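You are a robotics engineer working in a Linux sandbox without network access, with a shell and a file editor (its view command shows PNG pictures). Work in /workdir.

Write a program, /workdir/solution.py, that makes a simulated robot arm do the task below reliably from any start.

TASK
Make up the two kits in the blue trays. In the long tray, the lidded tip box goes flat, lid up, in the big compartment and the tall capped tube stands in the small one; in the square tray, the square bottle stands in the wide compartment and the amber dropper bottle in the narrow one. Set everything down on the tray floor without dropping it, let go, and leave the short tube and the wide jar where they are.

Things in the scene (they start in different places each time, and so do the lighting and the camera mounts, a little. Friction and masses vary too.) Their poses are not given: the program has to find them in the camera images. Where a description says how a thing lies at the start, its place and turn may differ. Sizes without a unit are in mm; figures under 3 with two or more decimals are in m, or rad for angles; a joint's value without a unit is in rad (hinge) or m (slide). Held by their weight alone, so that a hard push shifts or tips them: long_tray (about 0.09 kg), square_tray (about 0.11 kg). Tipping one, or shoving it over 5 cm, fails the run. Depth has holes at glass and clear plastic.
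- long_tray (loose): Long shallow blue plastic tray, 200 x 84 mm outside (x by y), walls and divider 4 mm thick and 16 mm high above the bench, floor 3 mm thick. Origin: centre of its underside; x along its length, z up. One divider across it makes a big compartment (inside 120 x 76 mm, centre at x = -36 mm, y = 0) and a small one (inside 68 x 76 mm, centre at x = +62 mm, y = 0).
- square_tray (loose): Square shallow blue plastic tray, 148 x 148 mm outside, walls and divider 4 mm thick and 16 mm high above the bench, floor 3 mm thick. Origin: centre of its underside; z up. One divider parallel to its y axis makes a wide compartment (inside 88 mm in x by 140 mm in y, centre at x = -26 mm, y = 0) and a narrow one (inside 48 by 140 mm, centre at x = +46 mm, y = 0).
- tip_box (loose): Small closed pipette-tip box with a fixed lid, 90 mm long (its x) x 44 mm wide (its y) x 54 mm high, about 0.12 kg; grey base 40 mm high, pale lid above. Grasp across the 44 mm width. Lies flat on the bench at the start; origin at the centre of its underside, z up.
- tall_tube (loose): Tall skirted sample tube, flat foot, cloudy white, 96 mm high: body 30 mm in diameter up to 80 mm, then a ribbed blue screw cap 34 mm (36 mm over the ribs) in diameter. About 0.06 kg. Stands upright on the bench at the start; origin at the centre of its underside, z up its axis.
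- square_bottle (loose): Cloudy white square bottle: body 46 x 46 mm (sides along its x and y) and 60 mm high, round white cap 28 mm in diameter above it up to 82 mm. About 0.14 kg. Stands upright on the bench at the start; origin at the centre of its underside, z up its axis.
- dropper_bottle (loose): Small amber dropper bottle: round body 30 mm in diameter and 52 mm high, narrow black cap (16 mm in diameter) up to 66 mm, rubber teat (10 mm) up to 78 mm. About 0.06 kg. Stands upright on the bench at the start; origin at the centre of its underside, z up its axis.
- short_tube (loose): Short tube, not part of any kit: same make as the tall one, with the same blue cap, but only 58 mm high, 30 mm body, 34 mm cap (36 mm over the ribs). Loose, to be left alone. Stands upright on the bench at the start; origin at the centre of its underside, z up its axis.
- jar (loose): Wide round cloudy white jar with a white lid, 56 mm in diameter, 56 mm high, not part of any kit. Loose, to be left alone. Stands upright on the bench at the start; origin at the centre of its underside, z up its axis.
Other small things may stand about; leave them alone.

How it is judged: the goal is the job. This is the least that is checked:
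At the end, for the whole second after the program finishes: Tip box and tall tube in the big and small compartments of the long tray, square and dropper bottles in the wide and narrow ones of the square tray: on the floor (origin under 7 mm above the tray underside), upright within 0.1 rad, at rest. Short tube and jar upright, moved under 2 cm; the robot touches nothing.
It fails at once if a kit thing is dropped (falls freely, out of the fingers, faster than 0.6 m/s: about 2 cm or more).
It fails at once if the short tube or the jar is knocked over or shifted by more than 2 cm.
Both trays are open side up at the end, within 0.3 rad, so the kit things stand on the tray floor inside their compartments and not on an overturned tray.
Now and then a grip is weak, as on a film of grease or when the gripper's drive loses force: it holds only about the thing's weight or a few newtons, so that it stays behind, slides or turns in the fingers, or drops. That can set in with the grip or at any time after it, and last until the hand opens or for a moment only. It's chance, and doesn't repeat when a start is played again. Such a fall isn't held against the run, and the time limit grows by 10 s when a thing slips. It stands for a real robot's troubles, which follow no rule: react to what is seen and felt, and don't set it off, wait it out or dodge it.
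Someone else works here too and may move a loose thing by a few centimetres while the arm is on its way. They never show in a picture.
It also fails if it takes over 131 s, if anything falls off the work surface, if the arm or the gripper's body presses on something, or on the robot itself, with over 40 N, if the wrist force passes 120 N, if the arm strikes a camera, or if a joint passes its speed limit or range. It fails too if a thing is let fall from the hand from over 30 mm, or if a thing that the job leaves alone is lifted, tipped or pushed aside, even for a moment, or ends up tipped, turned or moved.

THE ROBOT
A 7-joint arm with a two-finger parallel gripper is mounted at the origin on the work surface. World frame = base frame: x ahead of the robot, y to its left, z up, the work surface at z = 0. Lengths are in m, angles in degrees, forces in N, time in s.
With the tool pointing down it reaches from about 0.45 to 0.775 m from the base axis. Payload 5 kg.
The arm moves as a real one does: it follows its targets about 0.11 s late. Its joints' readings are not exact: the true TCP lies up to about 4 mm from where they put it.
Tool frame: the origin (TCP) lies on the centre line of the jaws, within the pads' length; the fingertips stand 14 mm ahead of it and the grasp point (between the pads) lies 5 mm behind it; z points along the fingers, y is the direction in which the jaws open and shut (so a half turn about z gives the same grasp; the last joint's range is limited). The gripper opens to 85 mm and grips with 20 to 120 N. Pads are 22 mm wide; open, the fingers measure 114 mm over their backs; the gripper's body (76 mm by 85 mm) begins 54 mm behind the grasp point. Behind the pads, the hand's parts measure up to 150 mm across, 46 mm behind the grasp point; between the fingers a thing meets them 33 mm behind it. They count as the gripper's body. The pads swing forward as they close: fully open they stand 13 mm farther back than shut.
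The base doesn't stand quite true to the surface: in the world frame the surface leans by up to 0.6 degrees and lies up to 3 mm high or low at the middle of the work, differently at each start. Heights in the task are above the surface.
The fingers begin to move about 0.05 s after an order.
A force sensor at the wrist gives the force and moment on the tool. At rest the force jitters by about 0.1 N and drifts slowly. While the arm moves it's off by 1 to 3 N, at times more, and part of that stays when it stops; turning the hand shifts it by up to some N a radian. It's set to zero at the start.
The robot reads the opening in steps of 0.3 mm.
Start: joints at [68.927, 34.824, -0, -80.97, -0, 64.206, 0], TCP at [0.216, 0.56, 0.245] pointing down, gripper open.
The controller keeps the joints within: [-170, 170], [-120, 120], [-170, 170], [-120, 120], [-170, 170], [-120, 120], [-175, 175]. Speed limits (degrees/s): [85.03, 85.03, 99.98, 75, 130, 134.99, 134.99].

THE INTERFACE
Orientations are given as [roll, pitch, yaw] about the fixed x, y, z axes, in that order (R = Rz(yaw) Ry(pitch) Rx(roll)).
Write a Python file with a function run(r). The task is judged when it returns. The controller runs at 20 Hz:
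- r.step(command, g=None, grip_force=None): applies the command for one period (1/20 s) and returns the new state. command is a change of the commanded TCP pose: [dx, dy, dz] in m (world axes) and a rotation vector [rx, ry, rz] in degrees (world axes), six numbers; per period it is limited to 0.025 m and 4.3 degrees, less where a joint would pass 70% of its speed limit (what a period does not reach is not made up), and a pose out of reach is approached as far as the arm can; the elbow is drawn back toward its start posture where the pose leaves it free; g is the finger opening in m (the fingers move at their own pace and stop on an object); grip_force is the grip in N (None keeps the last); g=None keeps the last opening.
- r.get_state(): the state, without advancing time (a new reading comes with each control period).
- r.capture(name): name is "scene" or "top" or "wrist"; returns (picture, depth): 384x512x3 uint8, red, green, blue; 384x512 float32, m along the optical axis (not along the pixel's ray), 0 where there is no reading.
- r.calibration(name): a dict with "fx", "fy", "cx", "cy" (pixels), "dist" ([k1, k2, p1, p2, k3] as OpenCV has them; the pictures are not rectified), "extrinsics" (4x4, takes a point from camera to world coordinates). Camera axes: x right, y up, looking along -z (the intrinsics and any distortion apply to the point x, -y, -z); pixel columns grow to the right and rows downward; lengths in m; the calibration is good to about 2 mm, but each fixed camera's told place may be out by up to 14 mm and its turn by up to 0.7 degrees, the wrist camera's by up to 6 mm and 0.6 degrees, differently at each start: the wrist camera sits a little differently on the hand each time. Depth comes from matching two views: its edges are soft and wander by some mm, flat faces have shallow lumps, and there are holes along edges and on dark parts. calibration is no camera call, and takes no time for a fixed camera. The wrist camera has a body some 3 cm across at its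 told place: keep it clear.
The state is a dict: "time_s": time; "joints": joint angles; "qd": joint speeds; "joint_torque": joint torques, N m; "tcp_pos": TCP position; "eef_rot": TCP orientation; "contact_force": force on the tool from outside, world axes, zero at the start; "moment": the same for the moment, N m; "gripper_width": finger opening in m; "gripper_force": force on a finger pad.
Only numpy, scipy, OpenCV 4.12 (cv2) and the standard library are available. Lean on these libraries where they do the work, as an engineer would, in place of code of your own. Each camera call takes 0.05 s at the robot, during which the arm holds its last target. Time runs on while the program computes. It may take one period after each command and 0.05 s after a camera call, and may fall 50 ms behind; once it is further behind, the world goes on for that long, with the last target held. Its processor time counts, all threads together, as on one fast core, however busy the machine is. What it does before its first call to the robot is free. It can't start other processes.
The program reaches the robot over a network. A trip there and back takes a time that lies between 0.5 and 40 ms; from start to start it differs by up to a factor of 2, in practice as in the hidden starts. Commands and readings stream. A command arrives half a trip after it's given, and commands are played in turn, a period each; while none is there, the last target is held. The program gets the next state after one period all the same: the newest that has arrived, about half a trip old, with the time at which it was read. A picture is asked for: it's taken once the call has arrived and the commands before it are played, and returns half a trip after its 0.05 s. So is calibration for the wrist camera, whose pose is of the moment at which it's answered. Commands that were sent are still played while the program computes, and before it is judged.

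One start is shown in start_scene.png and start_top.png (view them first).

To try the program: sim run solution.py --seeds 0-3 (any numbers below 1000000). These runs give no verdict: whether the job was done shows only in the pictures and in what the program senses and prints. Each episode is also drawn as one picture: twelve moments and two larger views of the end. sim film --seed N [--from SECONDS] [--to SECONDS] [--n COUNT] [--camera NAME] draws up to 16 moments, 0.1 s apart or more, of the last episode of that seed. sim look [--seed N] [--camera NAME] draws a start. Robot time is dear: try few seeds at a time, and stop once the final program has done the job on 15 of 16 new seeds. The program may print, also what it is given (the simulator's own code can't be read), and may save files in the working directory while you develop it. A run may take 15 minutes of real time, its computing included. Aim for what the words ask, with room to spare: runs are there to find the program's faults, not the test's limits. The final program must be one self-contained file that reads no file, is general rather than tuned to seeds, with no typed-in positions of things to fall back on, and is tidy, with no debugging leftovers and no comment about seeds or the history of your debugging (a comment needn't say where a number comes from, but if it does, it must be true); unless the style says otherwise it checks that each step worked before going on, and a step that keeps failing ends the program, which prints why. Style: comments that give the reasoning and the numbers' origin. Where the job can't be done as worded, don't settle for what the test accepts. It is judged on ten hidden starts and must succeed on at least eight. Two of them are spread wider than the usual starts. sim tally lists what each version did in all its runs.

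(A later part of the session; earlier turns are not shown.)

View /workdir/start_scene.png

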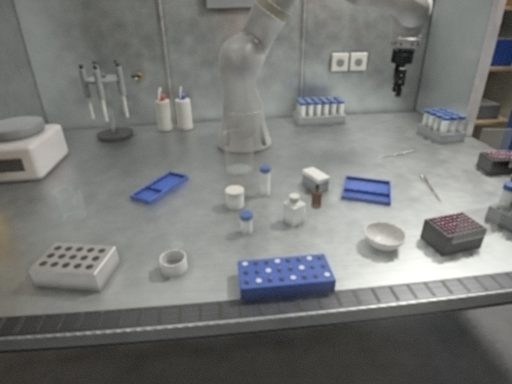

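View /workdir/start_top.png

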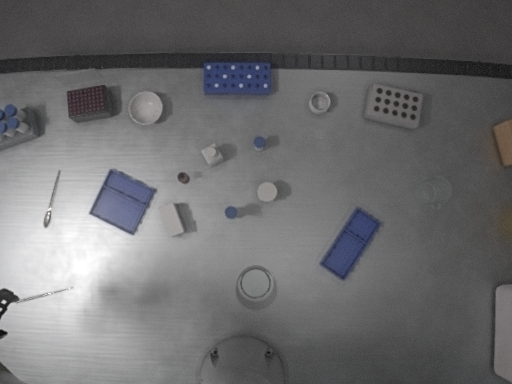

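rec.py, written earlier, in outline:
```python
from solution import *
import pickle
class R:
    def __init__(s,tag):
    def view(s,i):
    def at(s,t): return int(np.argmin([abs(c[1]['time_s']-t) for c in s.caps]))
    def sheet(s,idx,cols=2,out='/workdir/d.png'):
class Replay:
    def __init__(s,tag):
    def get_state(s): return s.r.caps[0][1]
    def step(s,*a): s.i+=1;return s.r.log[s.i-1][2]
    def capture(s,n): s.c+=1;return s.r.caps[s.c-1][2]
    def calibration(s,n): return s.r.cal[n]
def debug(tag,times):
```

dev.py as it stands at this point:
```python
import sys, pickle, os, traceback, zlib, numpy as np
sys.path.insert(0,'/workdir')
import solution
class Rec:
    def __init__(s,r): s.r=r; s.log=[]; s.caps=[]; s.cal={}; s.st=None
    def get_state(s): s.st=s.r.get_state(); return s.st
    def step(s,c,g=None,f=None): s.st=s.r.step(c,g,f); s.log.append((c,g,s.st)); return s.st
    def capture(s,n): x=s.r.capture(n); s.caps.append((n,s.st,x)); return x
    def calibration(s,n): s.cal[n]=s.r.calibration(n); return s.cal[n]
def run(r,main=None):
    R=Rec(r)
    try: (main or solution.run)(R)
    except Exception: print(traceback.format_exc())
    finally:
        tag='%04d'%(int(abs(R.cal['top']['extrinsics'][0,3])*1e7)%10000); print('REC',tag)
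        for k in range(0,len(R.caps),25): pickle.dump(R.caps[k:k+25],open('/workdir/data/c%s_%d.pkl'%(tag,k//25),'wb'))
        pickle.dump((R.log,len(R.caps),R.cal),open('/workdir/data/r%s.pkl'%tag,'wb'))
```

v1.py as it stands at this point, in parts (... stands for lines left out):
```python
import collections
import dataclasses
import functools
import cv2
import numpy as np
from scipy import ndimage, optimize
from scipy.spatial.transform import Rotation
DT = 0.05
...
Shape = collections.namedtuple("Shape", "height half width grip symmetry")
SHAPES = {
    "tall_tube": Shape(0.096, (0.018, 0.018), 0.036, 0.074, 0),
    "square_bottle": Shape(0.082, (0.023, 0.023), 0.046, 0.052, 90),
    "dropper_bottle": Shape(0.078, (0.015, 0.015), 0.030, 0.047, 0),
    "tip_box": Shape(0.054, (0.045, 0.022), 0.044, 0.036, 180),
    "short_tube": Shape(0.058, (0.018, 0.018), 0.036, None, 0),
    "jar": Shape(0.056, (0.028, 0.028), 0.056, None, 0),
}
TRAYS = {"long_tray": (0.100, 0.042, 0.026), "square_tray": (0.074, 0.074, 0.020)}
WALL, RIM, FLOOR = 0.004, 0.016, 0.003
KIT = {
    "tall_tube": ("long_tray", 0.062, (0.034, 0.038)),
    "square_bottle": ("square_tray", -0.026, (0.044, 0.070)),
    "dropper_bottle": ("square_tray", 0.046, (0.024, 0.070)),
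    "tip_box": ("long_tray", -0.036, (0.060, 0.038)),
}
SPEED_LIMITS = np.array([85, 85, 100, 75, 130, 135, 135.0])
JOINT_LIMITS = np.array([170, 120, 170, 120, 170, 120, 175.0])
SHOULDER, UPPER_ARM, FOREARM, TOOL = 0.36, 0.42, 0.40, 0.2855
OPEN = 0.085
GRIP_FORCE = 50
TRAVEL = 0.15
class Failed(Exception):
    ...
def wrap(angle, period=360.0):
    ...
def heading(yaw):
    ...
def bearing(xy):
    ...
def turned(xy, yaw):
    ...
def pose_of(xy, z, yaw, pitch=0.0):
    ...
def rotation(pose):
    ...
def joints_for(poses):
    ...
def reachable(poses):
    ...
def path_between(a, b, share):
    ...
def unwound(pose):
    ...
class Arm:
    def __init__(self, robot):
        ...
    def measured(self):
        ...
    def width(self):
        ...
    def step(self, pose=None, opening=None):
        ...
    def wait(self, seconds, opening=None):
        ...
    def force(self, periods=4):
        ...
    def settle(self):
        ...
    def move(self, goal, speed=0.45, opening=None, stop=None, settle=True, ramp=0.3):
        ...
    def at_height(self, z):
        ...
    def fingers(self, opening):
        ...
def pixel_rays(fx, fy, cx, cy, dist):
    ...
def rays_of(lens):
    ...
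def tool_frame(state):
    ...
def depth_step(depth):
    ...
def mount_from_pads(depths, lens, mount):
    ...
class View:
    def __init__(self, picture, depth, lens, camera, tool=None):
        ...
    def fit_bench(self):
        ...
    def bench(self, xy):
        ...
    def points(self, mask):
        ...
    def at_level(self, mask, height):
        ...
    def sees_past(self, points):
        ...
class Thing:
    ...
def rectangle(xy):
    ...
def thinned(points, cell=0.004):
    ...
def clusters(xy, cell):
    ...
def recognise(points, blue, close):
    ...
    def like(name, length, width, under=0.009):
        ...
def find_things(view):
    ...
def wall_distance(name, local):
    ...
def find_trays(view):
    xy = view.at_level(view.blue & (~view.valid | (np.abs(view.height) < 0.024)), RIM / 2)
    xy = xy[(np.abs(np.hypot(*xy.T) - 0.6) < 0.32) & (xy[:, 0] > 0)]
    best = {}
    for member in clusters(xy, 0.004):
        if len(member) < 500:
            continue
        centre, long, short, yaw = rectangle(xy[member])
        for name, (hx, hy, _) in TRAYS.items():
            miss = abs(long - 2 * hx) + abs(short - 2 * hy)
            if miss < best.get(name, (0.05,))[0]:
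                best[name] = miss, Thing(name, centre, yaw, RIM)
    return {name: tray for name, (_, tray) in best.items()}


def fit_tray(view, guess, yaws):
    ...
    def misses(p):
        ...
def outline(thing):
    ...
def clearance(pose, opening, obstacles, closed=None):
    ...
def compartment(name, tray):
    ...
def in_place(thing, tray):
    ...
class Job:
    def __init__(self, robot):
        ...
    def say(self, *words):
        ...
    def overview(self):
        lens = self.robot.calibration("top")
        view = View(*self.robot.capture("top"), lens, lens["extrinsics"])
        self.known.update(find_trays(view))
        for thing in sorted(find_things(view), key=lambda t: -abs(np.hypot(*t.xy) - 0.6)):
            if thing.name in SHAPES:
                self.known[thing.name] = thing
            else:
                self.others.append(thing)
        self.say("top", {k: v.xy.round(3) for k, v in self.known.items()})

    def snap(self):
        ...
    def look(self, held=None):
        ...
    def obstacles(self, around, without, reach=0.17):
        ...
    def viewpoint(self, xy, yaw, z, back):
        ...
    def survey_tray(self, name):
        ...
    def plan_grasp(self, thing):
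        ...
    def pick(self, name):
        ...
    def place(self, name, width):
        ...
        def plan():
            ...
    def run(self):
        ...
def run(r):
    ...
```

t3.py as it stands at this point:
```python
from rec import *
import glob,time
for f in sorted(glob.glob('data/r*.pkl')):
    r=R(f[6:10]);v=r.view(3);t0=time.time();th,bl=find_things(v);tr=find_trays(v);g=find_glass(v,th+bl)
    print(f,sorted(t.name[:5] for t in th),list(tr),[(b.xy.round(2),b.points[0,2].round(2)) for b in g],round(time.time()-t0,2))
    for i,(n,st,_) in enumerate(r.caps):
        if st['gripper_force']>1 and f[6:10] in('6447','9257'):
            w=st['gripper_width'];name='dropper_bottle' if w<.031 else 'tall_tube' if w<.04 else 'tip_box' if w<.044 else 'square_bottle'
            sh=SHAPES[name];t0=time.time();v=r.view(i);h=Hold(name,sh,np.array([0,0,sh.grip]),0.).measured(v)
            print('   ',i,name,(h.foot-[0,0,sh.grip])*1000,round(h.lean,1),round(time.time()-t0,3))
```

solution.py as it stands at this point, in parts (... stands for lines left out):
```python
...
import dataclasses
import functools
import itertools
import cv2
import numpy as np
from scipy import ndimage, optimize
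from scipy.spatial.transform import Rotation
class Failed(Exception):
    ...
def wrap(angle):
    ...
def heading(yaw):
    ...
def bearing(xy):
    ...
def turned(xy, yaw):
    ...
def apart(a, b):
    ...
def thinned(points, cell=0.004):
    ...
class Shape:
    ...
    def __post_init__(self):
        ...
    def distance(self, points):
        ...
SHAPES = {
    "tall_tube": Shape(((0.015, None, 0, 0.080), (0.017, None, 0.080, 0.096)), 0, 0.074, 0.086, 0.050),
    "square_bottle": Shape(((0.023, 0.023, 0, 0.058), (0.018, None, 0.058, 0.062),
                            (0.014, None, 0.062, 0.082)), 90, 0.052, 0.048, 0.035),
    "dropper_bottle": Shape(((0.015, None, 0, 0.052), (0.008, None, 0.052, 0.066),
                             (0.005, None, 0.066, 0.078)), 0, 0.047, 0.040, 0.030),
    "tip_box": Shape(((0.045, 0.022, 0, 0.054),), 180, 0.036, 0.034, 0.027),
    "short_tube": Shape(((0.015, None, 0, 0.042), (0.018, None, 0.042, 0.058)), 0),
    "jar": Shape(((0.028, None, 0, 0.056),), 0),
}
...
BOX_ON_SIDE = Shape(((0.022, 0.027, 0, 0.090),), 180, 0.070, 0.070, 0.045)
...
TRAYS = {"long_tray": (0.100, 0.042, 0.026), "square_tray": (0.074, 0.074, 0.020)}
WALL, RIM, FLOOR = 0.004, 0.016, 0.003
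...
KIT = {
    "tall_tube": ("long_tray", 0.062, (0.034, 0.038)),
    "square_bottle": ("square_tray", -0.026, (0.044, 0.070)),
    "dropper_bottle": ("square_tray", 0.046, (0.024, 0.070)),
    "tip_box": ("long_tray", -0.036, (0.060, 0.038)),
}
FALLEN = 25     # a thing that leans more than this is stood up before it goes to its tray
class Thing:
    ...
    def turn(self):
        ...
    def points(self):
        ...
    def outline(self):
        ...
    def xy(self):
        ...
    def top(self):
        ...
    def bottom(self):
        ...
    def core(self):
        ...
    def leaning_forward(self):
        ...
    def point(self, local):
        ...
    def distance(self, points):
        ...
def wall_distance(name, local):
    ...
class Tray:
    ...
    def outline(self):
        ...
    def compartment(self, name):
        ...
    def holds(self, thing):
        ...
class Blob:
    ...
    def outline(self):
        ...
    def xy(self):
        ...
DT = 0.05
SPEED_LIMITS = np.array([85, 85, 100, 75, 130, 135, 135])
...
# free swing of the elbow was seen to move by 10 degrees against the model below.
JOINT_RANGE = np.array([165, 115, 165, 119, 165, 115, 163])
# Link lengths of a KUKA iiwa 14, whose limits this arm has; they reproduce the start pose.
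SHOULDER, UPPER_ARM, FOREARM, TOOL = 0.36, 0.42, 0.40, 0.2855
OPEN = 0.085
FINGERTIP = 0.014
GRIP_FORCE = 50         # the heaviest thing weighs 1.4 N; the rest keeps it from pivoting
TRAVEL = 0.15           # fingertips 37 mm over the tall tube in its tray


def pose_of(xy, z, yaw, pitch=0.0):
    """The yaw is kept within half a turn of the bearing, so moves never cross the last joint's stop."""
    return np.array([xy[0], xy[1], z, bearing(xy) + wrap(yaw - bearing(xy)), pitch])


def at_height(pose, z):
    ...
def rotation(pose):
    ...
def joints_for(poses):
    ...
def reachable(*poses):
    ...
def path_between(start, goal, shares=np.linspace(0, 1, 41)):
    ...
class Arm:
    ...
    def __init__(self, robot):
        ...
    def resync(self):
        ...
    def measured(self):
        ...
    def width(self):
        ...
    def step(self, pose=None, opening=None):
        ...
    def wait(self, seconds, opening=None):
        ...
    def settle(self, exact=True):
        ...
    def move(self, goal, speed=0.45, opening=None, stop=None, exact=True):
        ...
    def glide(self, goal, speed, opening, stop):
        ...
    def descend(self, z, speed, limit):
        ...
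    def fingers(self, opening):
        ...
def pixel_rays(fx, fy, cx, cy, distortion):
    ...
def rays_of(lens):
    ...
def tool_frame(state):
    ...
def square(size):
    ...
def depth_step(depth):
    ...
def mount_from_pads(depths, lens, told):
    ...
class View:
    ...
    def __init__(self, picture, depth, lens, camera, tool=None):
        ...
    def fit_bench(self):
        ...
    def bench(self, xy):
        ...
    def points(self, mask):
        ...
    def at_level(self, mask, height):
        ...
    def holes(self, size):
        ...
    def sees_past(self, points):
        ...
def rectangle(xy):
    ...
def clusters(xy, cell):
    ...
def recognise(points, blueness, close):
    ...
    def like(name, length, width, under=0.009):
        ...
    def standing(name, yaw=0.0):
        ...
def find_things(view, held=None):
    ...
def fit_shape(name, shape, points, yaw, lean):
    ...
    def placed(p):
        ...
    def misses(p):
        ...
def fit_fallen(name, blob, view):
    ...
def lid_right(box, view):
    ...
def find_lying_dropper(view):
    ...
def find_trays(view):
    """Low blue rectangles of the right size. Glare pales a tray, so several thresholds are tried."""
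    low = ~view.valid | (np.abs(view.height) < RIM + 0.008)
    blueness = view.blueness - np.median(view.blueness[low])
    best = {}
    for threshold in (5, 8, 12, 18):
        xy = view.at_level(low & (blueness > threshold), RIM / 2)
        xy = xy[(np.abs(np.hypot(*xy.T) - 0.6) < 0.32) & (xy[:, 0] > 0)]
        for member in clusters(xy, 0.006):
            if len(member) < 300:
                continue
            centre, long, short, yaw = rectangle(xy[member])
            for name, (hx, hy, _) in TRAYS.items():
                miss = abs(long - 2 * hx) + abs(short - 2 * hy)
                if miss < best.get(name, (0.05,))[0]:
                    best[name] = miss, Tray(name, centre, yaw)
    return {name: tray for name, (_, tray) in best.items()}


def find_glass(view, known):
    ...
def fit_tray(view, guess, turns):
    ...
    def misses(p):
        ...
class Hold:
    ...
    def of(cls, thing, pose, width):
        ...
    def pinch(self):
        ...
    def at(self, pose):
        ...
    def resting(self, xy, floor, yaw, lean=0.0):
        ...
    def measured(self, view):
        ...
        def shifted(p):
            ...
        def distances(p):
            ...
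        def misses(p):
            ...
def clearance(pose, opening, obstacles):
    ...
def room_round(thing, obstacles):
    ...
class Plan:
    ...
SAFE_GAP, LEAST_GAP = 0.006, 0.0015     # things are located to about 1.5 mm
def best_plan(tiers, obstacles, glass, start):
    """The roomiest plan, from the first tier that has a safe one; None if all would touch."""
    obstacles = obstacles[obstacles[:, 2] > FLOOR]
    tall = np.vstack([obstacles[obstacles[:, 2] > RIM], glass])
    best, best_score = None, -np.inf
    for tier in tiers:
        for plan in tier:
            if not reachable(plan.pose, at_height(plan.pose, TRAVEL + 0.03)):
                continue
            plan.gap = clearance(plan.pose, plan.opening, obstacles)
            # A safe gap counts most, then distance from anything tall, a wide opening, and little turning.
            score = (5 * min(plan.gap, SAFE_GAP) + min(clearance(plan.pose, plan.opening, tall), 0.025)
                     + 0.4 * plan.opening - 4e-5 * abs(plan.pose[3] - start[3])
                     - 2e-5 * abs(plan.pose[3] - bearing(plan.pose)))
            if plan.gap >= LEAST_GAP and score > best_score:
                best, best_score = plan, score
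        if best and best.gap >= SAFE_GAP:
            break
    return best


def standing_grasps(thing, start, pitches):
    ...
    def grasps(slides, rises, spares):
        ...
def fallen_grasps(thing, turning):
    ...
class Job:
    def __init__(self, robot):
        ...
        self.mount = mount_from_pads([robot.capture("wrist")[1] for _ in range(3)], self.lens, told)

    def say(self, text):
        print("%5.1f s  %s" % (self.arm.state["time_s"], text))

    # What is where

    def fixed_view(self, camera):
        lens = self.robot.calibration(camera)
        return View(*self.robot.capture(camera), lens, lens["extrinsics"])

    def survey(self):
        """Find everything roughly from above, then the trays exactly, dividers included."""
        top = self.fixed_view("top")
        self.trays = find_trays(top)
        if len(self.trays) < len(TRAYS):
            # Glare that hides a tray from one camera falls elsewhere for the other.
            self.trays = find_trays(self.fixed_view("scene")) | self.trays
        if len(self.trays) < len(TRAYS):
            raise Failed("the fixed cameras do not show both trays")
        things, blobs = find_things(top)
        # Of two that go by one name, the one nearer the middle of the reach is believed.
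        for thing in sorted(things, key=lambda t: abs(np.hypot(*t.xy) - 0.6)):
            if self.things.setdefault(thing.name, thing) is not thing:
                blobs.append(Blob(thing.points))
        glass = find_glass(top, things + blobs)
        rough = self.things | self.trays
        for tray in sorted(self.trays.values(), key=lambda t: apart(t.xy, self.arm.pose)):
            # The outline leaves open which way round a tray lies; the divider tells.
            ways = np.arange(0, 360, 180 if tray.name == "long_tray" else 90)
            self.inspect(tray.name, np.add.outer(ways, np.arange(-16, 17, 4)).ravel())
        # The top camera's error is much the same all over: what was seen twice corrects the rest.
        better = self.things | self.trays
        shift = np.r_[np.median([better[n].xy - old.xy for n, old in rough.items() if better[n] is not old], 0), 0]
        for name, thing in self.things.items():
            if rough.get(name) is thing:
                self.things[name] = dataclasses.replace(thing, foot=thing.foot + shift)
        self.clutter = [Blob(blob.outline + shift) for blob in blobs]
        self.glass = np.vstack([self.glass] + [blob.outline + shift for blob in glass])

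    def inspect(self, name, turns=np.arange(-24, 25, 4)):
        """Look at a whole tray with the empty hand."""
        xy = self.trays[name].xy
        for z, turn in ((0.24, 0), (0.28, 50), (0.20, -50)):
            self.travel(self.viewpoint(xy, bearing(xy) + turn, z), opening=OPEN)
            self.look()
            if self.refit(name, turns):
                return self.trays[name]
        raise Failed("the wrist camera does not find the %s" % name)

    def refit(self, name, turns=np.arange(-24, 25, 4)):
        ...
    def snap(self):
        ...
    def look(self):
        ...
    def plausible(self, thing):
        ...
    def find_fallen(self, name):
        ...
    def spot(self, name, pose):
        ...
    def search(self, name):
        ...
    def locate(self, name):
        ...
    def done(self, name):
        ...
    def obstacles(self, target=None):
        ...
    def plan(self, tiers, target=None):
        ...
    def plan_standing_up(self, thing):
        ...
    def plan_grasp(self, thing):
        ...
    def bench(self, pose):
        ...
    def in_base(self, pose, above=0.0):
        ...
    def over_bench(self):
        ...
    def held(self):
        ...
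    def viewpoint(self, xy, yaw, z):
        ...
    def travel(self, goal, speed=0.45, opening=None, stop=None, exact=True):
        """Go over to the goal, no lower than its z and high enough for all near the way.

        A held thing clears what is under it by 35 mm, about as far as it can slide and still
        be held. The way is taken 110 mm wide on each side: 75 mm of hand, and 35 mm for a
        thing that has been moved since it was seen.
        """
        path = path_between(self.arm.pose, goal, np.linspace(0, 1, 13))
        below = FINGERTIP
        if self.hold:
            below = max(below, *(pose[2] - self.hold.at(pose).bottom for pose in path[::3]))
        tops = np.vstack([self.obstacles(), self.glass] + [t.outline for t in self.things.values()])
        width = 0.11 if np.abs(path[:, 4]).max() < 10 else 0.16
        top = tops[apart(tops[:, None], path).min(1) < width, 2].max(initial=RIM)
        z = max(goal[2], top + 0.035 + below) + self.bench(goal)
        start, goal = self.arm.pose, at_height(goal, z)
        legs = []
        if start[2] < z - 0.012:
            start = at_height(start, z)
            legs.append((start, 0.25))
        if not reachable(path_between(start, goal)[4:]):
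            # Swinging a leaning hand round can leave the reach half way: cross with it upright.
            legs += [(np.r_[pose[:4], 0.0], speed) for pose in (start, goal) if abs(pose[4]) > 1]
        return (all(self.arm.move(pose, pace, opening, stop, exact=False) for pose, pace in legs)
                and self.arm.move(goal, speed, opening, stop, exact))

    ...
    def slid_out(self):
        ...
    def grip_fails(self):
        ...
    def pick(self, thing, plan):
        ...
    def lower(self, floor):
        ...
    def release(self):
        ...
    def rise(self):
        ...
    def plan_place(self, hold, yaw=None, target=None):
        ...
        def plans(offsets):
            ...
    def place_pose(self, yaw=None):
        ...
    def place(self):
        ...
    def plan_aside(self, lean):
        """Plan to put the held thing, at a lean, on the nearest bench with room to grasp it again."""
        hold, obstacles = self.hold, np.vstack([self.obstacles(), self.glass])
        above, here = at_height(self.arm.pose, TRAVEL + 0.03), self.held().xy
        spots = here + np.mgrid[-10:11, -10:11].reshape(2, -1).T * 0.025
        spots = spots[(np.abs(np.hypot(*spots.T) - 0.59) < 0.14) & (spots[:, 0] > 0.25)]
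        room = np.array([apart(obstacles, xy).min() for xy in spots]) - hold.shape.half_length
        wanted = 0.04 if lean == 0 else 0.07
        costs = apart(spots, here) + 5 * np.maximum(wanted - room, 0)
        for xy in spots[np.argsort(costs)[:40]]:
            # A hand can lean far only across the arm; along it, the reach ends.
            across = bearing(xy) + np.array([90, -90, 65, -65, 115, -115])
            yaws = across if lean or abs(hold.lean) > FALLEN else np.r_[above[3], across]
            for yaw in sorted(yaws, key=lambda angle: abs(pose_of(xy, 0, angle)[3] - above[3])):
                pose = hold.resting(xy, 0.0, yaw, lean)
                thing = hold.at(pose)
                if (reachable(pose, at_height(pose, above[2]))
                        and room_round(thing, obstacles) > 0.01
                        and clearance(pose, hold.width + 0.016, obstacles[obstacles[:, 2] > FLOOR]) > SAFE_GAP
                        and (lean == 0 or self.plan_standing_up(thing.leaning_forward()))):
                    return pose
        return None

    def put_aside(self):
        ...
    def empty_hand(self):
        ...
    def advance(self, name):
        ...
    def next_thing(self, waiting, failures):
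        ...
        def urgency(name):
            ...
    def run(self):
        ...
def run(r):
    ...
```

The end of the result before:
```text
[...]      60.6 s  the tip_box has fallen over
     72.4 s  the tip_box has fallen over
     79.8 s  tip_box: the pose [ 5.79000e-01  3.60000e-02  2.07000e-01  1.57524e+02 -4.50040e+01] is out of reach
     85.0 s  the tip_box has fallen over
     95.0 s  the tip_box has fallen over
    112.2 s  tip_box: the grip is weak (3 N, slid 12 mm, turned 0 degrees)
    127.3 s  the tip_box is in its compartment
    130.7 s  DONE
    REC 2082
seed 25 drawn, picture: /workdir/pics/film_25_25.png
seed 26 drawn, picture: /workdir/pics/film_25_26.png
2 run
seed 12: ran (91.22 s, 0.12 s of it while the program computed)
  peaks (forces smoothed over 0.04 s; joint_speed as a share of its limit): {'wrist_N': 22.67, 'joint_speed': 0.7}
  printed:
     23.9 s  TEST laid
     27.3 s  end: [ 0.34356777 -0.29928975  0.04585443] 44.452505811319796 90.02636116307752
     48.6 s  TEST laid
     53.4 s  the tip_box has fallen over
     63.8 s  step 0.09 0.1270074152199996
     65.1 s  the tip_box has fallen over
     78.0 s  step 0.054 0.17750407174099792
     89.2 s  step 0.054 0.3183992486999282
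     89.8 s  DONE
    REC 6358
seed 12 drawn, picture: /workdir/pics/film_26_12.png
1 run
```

```bash
cd /workdir; python3 - <<'E'
from rec import *
ims=[]
for f in ['g0','g1','w0']:
    d=pickle.load(open('data/%s.pkl'%f,'rb'));c,z,l=d['scene'];v=View(c,z,l,l['extrinsics'])
    low = ~v.valid | (np.abs(v.height) < RIM + 0.008);b=v.blueness-np.median(v.blueness[low]);a=c[...,::-1].copy();a[low&(b>12)]=(0,0,255);ims.append(a)
    xy=v.at_level(low&(b>12),.008);xy=xy[(abs(np.hypot(*xy.T)-.6)<.3)&(xy[:,0]>0)]
    print(f,[(len(m),np.round(rectangle(xy[m])[1:3],3)) for m in clusters(xy,.01) if len(m)>100])
e=[]
for t in('3755','2082','6358'):
    r=R(t);i=[k for k,c in enumerate(r.caps) if c[1]['gripper_force']>1][-1];e.append(r.caps[i][2][0][...,::-1])
cv2.imwrite('d.png',np.vstack([np.hstack(ims),np.hstack(e)]))
E
```

View /workdir/d.png

```text
g0 [(1430, array([0.209, 0.166])), (1006, array([0.253, 0.105])), (332, array([0.22 , 0.104]))]
g1 [(1196, array([0.272, 0.11 ])), (1187, array([0.186, 0.171])), (201, array([0.186, 0.077]))]
w0 [(1202, array([0.215, 0.17 ])), (1783, array([0.253, 0.136])), (413, array([0.221, 0.093]))]
```

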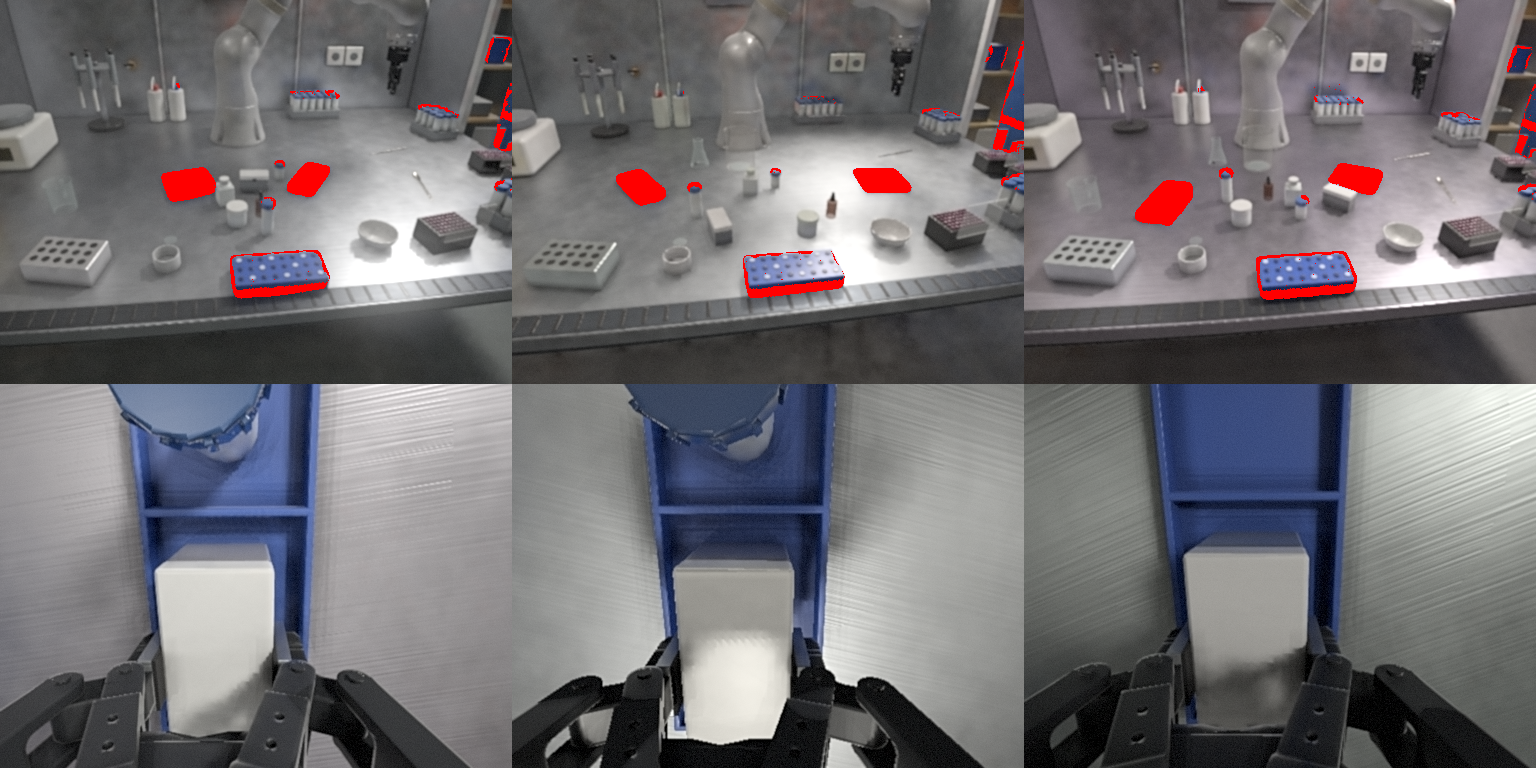

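```bash
cd /workdir; python3 - <<'E'
s=open('/workdir/solution.py').read()
def rep(a,b):
    global s
    assert s.count(a)==1,(s.count(a),a)
    s=s.replace(a,b)
def between(a,b,new):
    global s
    i=s.index(a);j=s.index(b,i);s=s[:i]+new+s[j:]
between("        for member in clusters(xy, 0.006):\n            if len(member) < 300","            for name, (hx, hy, _) in TRAYS",'''        for member in clusters(xy, 0.004):
            centre, long, short, yaw = rectangle(xy[member])
            # Of a higher blue thing, such as a rack, only the fringe is low: a tray is filled.
            if len(member) < 500 or len(thinned(np.c_[xy[member], member], 0.005)) * 0.005 ** 2 < 0.8 * long * short:
                continue
''')
between('''    def fixed_view(self, camera):''','    def survey(self):','')
between('''        top = self.fixed_view("top")''',"        things, blobs = find_things(top)",'''        lens = self.robot.calibration("top")
        top = View(*self.robot.capture("top"), lens, lens["extrinsics"])
        self.trays = find_trays(top)
''')
rep('''        rough = self.things | self.trays
''','''        rough = self.things | self.trays
        self.seek_trays()
''')
rep('''    def inspect(self''','''    def seek_trays(self):
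        """Glare that hides a tray from the top camera falls elsewhere for the wrist camera."""
        for angle, radius in itertools.product((45, 25, -25, -45), (0.50, 0.62)):
            if len(self.trays) == len(TRAYS):
                return
            self.arm.move(self.viewpoint(radius * heading(angle), angle, 0.36))
            self.look()
            self.trays = find_trays(self.view) | self.trays
        if len(self.trays) < len(TRAYS):
            raise Failed("the cameras do not show both trays")

    def inspect(self''')
rep("shift = np.r_[np.median([better[n].xy - old.xy for n, old in rough.items() if better[n] is not old], 0), 0]",
"""shifts = [better[name].xy - old.xy for name, old in rough.items() if better[name] is not old]
        shift = np.r_[np.median(shifts or [[0, 0]], 0), 0]""")
between("        if not reachable(path_between(start, goal)[4:]):","        return (all(",'''        if not reachable(path_between(start, goal)[4:]):
            # A leaning hand has less reach, the more so high up: cross with it upright.
            legs += [(np.r_[pose[:4], 0.0], speed) for pose in (start, goal) if abs(pose[4]) > 1]
            if not reachable(goal):
                goal = at_height(goal, min(z, HIGH))
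''')
rep("TRAVEL = 0.15           # fingertips 37 mm over the tall tube in its tray\n","""TRAVEL = 0.15           # fingertips 37 mm over the tall tube in its tray
HIGH = 0.18             # every planned pose must be reachable from this high above it
""")
s=s.replace("TRAVEL + 0.03)","HIGH)")
open('/workdir/solution.py','w').write(s)
E
grep -n HIGH solution.py; python3 - <<'E'
from rec import *
import glob
for f in ['g0','g1','w0']:
    d=pickle.load(open('data/%s.pkl'%f,'rb'))
    c,z,l=d['top'];print(f,[(t.name,t.xy,round(t.yaw)) for t in find_trays(View(c,z,l,l['extrinsics'])).values()])
for f in glob.glob('data/r*.pkl'): print([round(np.hypot(*t.xy).item(),2) for t in find_trays(R(f[6:10]).view(3)).values()],end=' ')
E
cat > devlean.py <<'E'
import sys
sys.path.insert(0,'/workdir')
import solution as S, dev
sg,ft,fth=S.standing_grasps,S.find_trays,S.find_things
S.standing_grasps=lambda t,s,p: sg(t,s,[x for x in p if x])
S.find_trays=lambda v: ft(v) if v.close else {}
def f(v,held=None):
    a,b=fth(v,held)
    return (a,b) if v.close else ([t for t in a if t.name not in('dropper_bottle','tall_tube')],b)
S.find_things=f
def run(r): dev.run(r)
E
sim run devlean.py --seeds 27; sim run dev.py --seeds 28-33
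```

```text
245:HIGH = 0.18             # every planned pose must be reachable from this high above it
862:            if not reachable(plan.pose, at_height(plan.pose, HIGH)):
1151:                goal = at_height(goal, min(z, HIGH))
1286:        above, here = at_height(self.arm.pose, HIGH), self.held().xy
g0 [('square_tray', array([ 0.4316, -0.1925]), 105), ('long_tray', array([0.4457, 0.2123]), 147)]
g1 [('long_tray', array([ 0.3893, -0.3609]), 31), ('square_tray', array([0.452 , 0.4422]), 83)]
w0 [('square_tray', array([0.4166, 0.2954]), 59), ('long_tray', array([ 0.5142, -0.3343]), 165)]
[0.54, 0.67] [0.49, 0.65] [0.52, 0.68] [0.56, 0.59] [0.56, 0.6] [0.47, 0.65] [0.47, 0.49] [0.58, 0.65] [0.54, 0.64] [0.48, 0.51] [0.44, 0.62] [0.5, 0.62] [0.55, 0.66] [0.48, 0.62] [0.58, 0.63] [0.48, 0.54] seed 27: ran (76.26 s, 0.88 s of it while the program computed)
  peaks (forces smoothed over 0.04 s; joint_speed as a share of its limit): {'wrist_N': 12.17, 'joint_speed': 0.65}; upsets: ['tip_box was moved 32 mm at 8.2 s']
  printed:
     22.9 s  the tall_tube is in its compartment
     36.9 s  the square_bottle is in its compartment
     50.7 s  the dropper_bottle is in its compartment
     69.8 s  the tip_box is in its compartment
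     74.8 s  both kits are made up
    REC 5388
seed 27 drawn, picture: /workdir/pics/film_27_27.png
1 run
seed 28: ran (60.01 s, 0.16 s of it while the program computed)
  peaks (forces smoothed over 0.04 s; joint_speed as a share of its limit): {'wrist_N': 11.86, 'joint_speed': 0.58}
  printed:
     16.1 s  the tall_tube is in its compartment
     28.6 s  the square_bottle is in its compartment
     41.3 s  the dropper_bottle is in its compartment
     54.0 s  the tip_box is in its compartment
     58.6 s  both kits are made up
    REC 9716
seed 29: ran (72.51 s, 0.18 s of it while the program computed)
  peaks (forces smoothed over 0.04 s; joint_speed as a share of its limit): {'wrist_N': 14.67, 'joint_speed': 0.56}
  printed:
      8.3 s  tall_tube: the grip is weak (14 N, slid 0 mm, turned 0 degrees)
     22.9 s  the tall_tube is in its compartment
     35.1 s  the square_bottle is in its compartment
     39.7 s  dropper_bottle: the grip is weak (51 N, slid 8 mm, turned 0 degrees)
     54.5 s  the dropper_bottle is in its compartment
     67.6 s  the tip_box is in its compartment
     71.1 s  both kits are made up
    REC 1704
seed 30: ran (65.73 s, 0.12 s of it while the program computed)
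  peaks (forces smoothed over 0.04 s; joint_speed as a share of its limit): {'wrist_N': 19.37, 'joint_speed': 0.58}
  printed:
     16.9 s  the tall_tube is in its compartment
     29.0 s  the square_bottle is in its compartment
     33.4 s  dropper_bottle: the grip is weak (2 N, slid 11 mm, turned 0 degrees)
     47.6 s  the dropper_bottle is in its compartment
     60.5 s  the tip_box is in its compartment
     64.3 s  both kits are made up
    REC 0392
seed 31: ran (56.53 s, 0.33 s of it while the program computed)
  peaks (forces smoothed over 0.04 s; joint_speed as a share of its limit): {'wrist_N': 14.61, 'joint_speed': 0.55}; upsets: ['tip_box was moved 18 mm at 2.6 s']
  printed:
     15.2 s  the tall_tube is in its compartment
     27.0 s  the square_bottle is in its compartment
     39.6 s  the dropper_bottle is in its compartment
     51.8 s  the tip_box is in its compartment
     55.1 s  both kits are made up
    REC 4233
seed 32: ran (55.75 s, 0.24 s of it while the program computed)
  peaks (forces smoothed over 0.04 s; joint_speed as a share of its limit): {'wrist_N': 24.92, 'joint_speed': 0.56}
  printed:
     14.3 s  the tall_tube is in its compartment
     27.1 s  the square_bottle is in its compartment
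     39.4 s  the dropper_bottle is in its compartment
     51.3 s  the tip_box is in its compartment
     54.3 s  both kits are made up
    REC 7766
seed 33: ran (58.58 s, 0.12 s of it while the program computed)
  peaks (forces smoothed over 0.04 s; joint_speed as a share of its limit): {'wrist_N': 14.16, 'joint_speed': 0.59}; upsets: ['tip_box was moved 18 mm at 4.8 s']
  printed:
     15.4 s  the tall_tube is in its compartment
     27.6 s  the square_bottle is in its compartment
     40.3 s  the dropper_bottle is in its compartment
     53.4 s  the tip_box is in its compartment
     57.2 s  both kits are made up
    REC 7662
seed 28 drawn, picture: /workdir/pics/film_33_28.png
seed 29 drawn, picture: /workdir/pics/film_33_29.png
seed 30 drawn, picture: /workdir/pics/film_33_30.png
seed 31 drawn, picture: /workdir/pics/film_33_31.png
seed 32 drawn, picture: /workdir/pics/film_33_32.png
seed 33 drawn, picture: /workdir/pics/film_33_33.png
6 run
```

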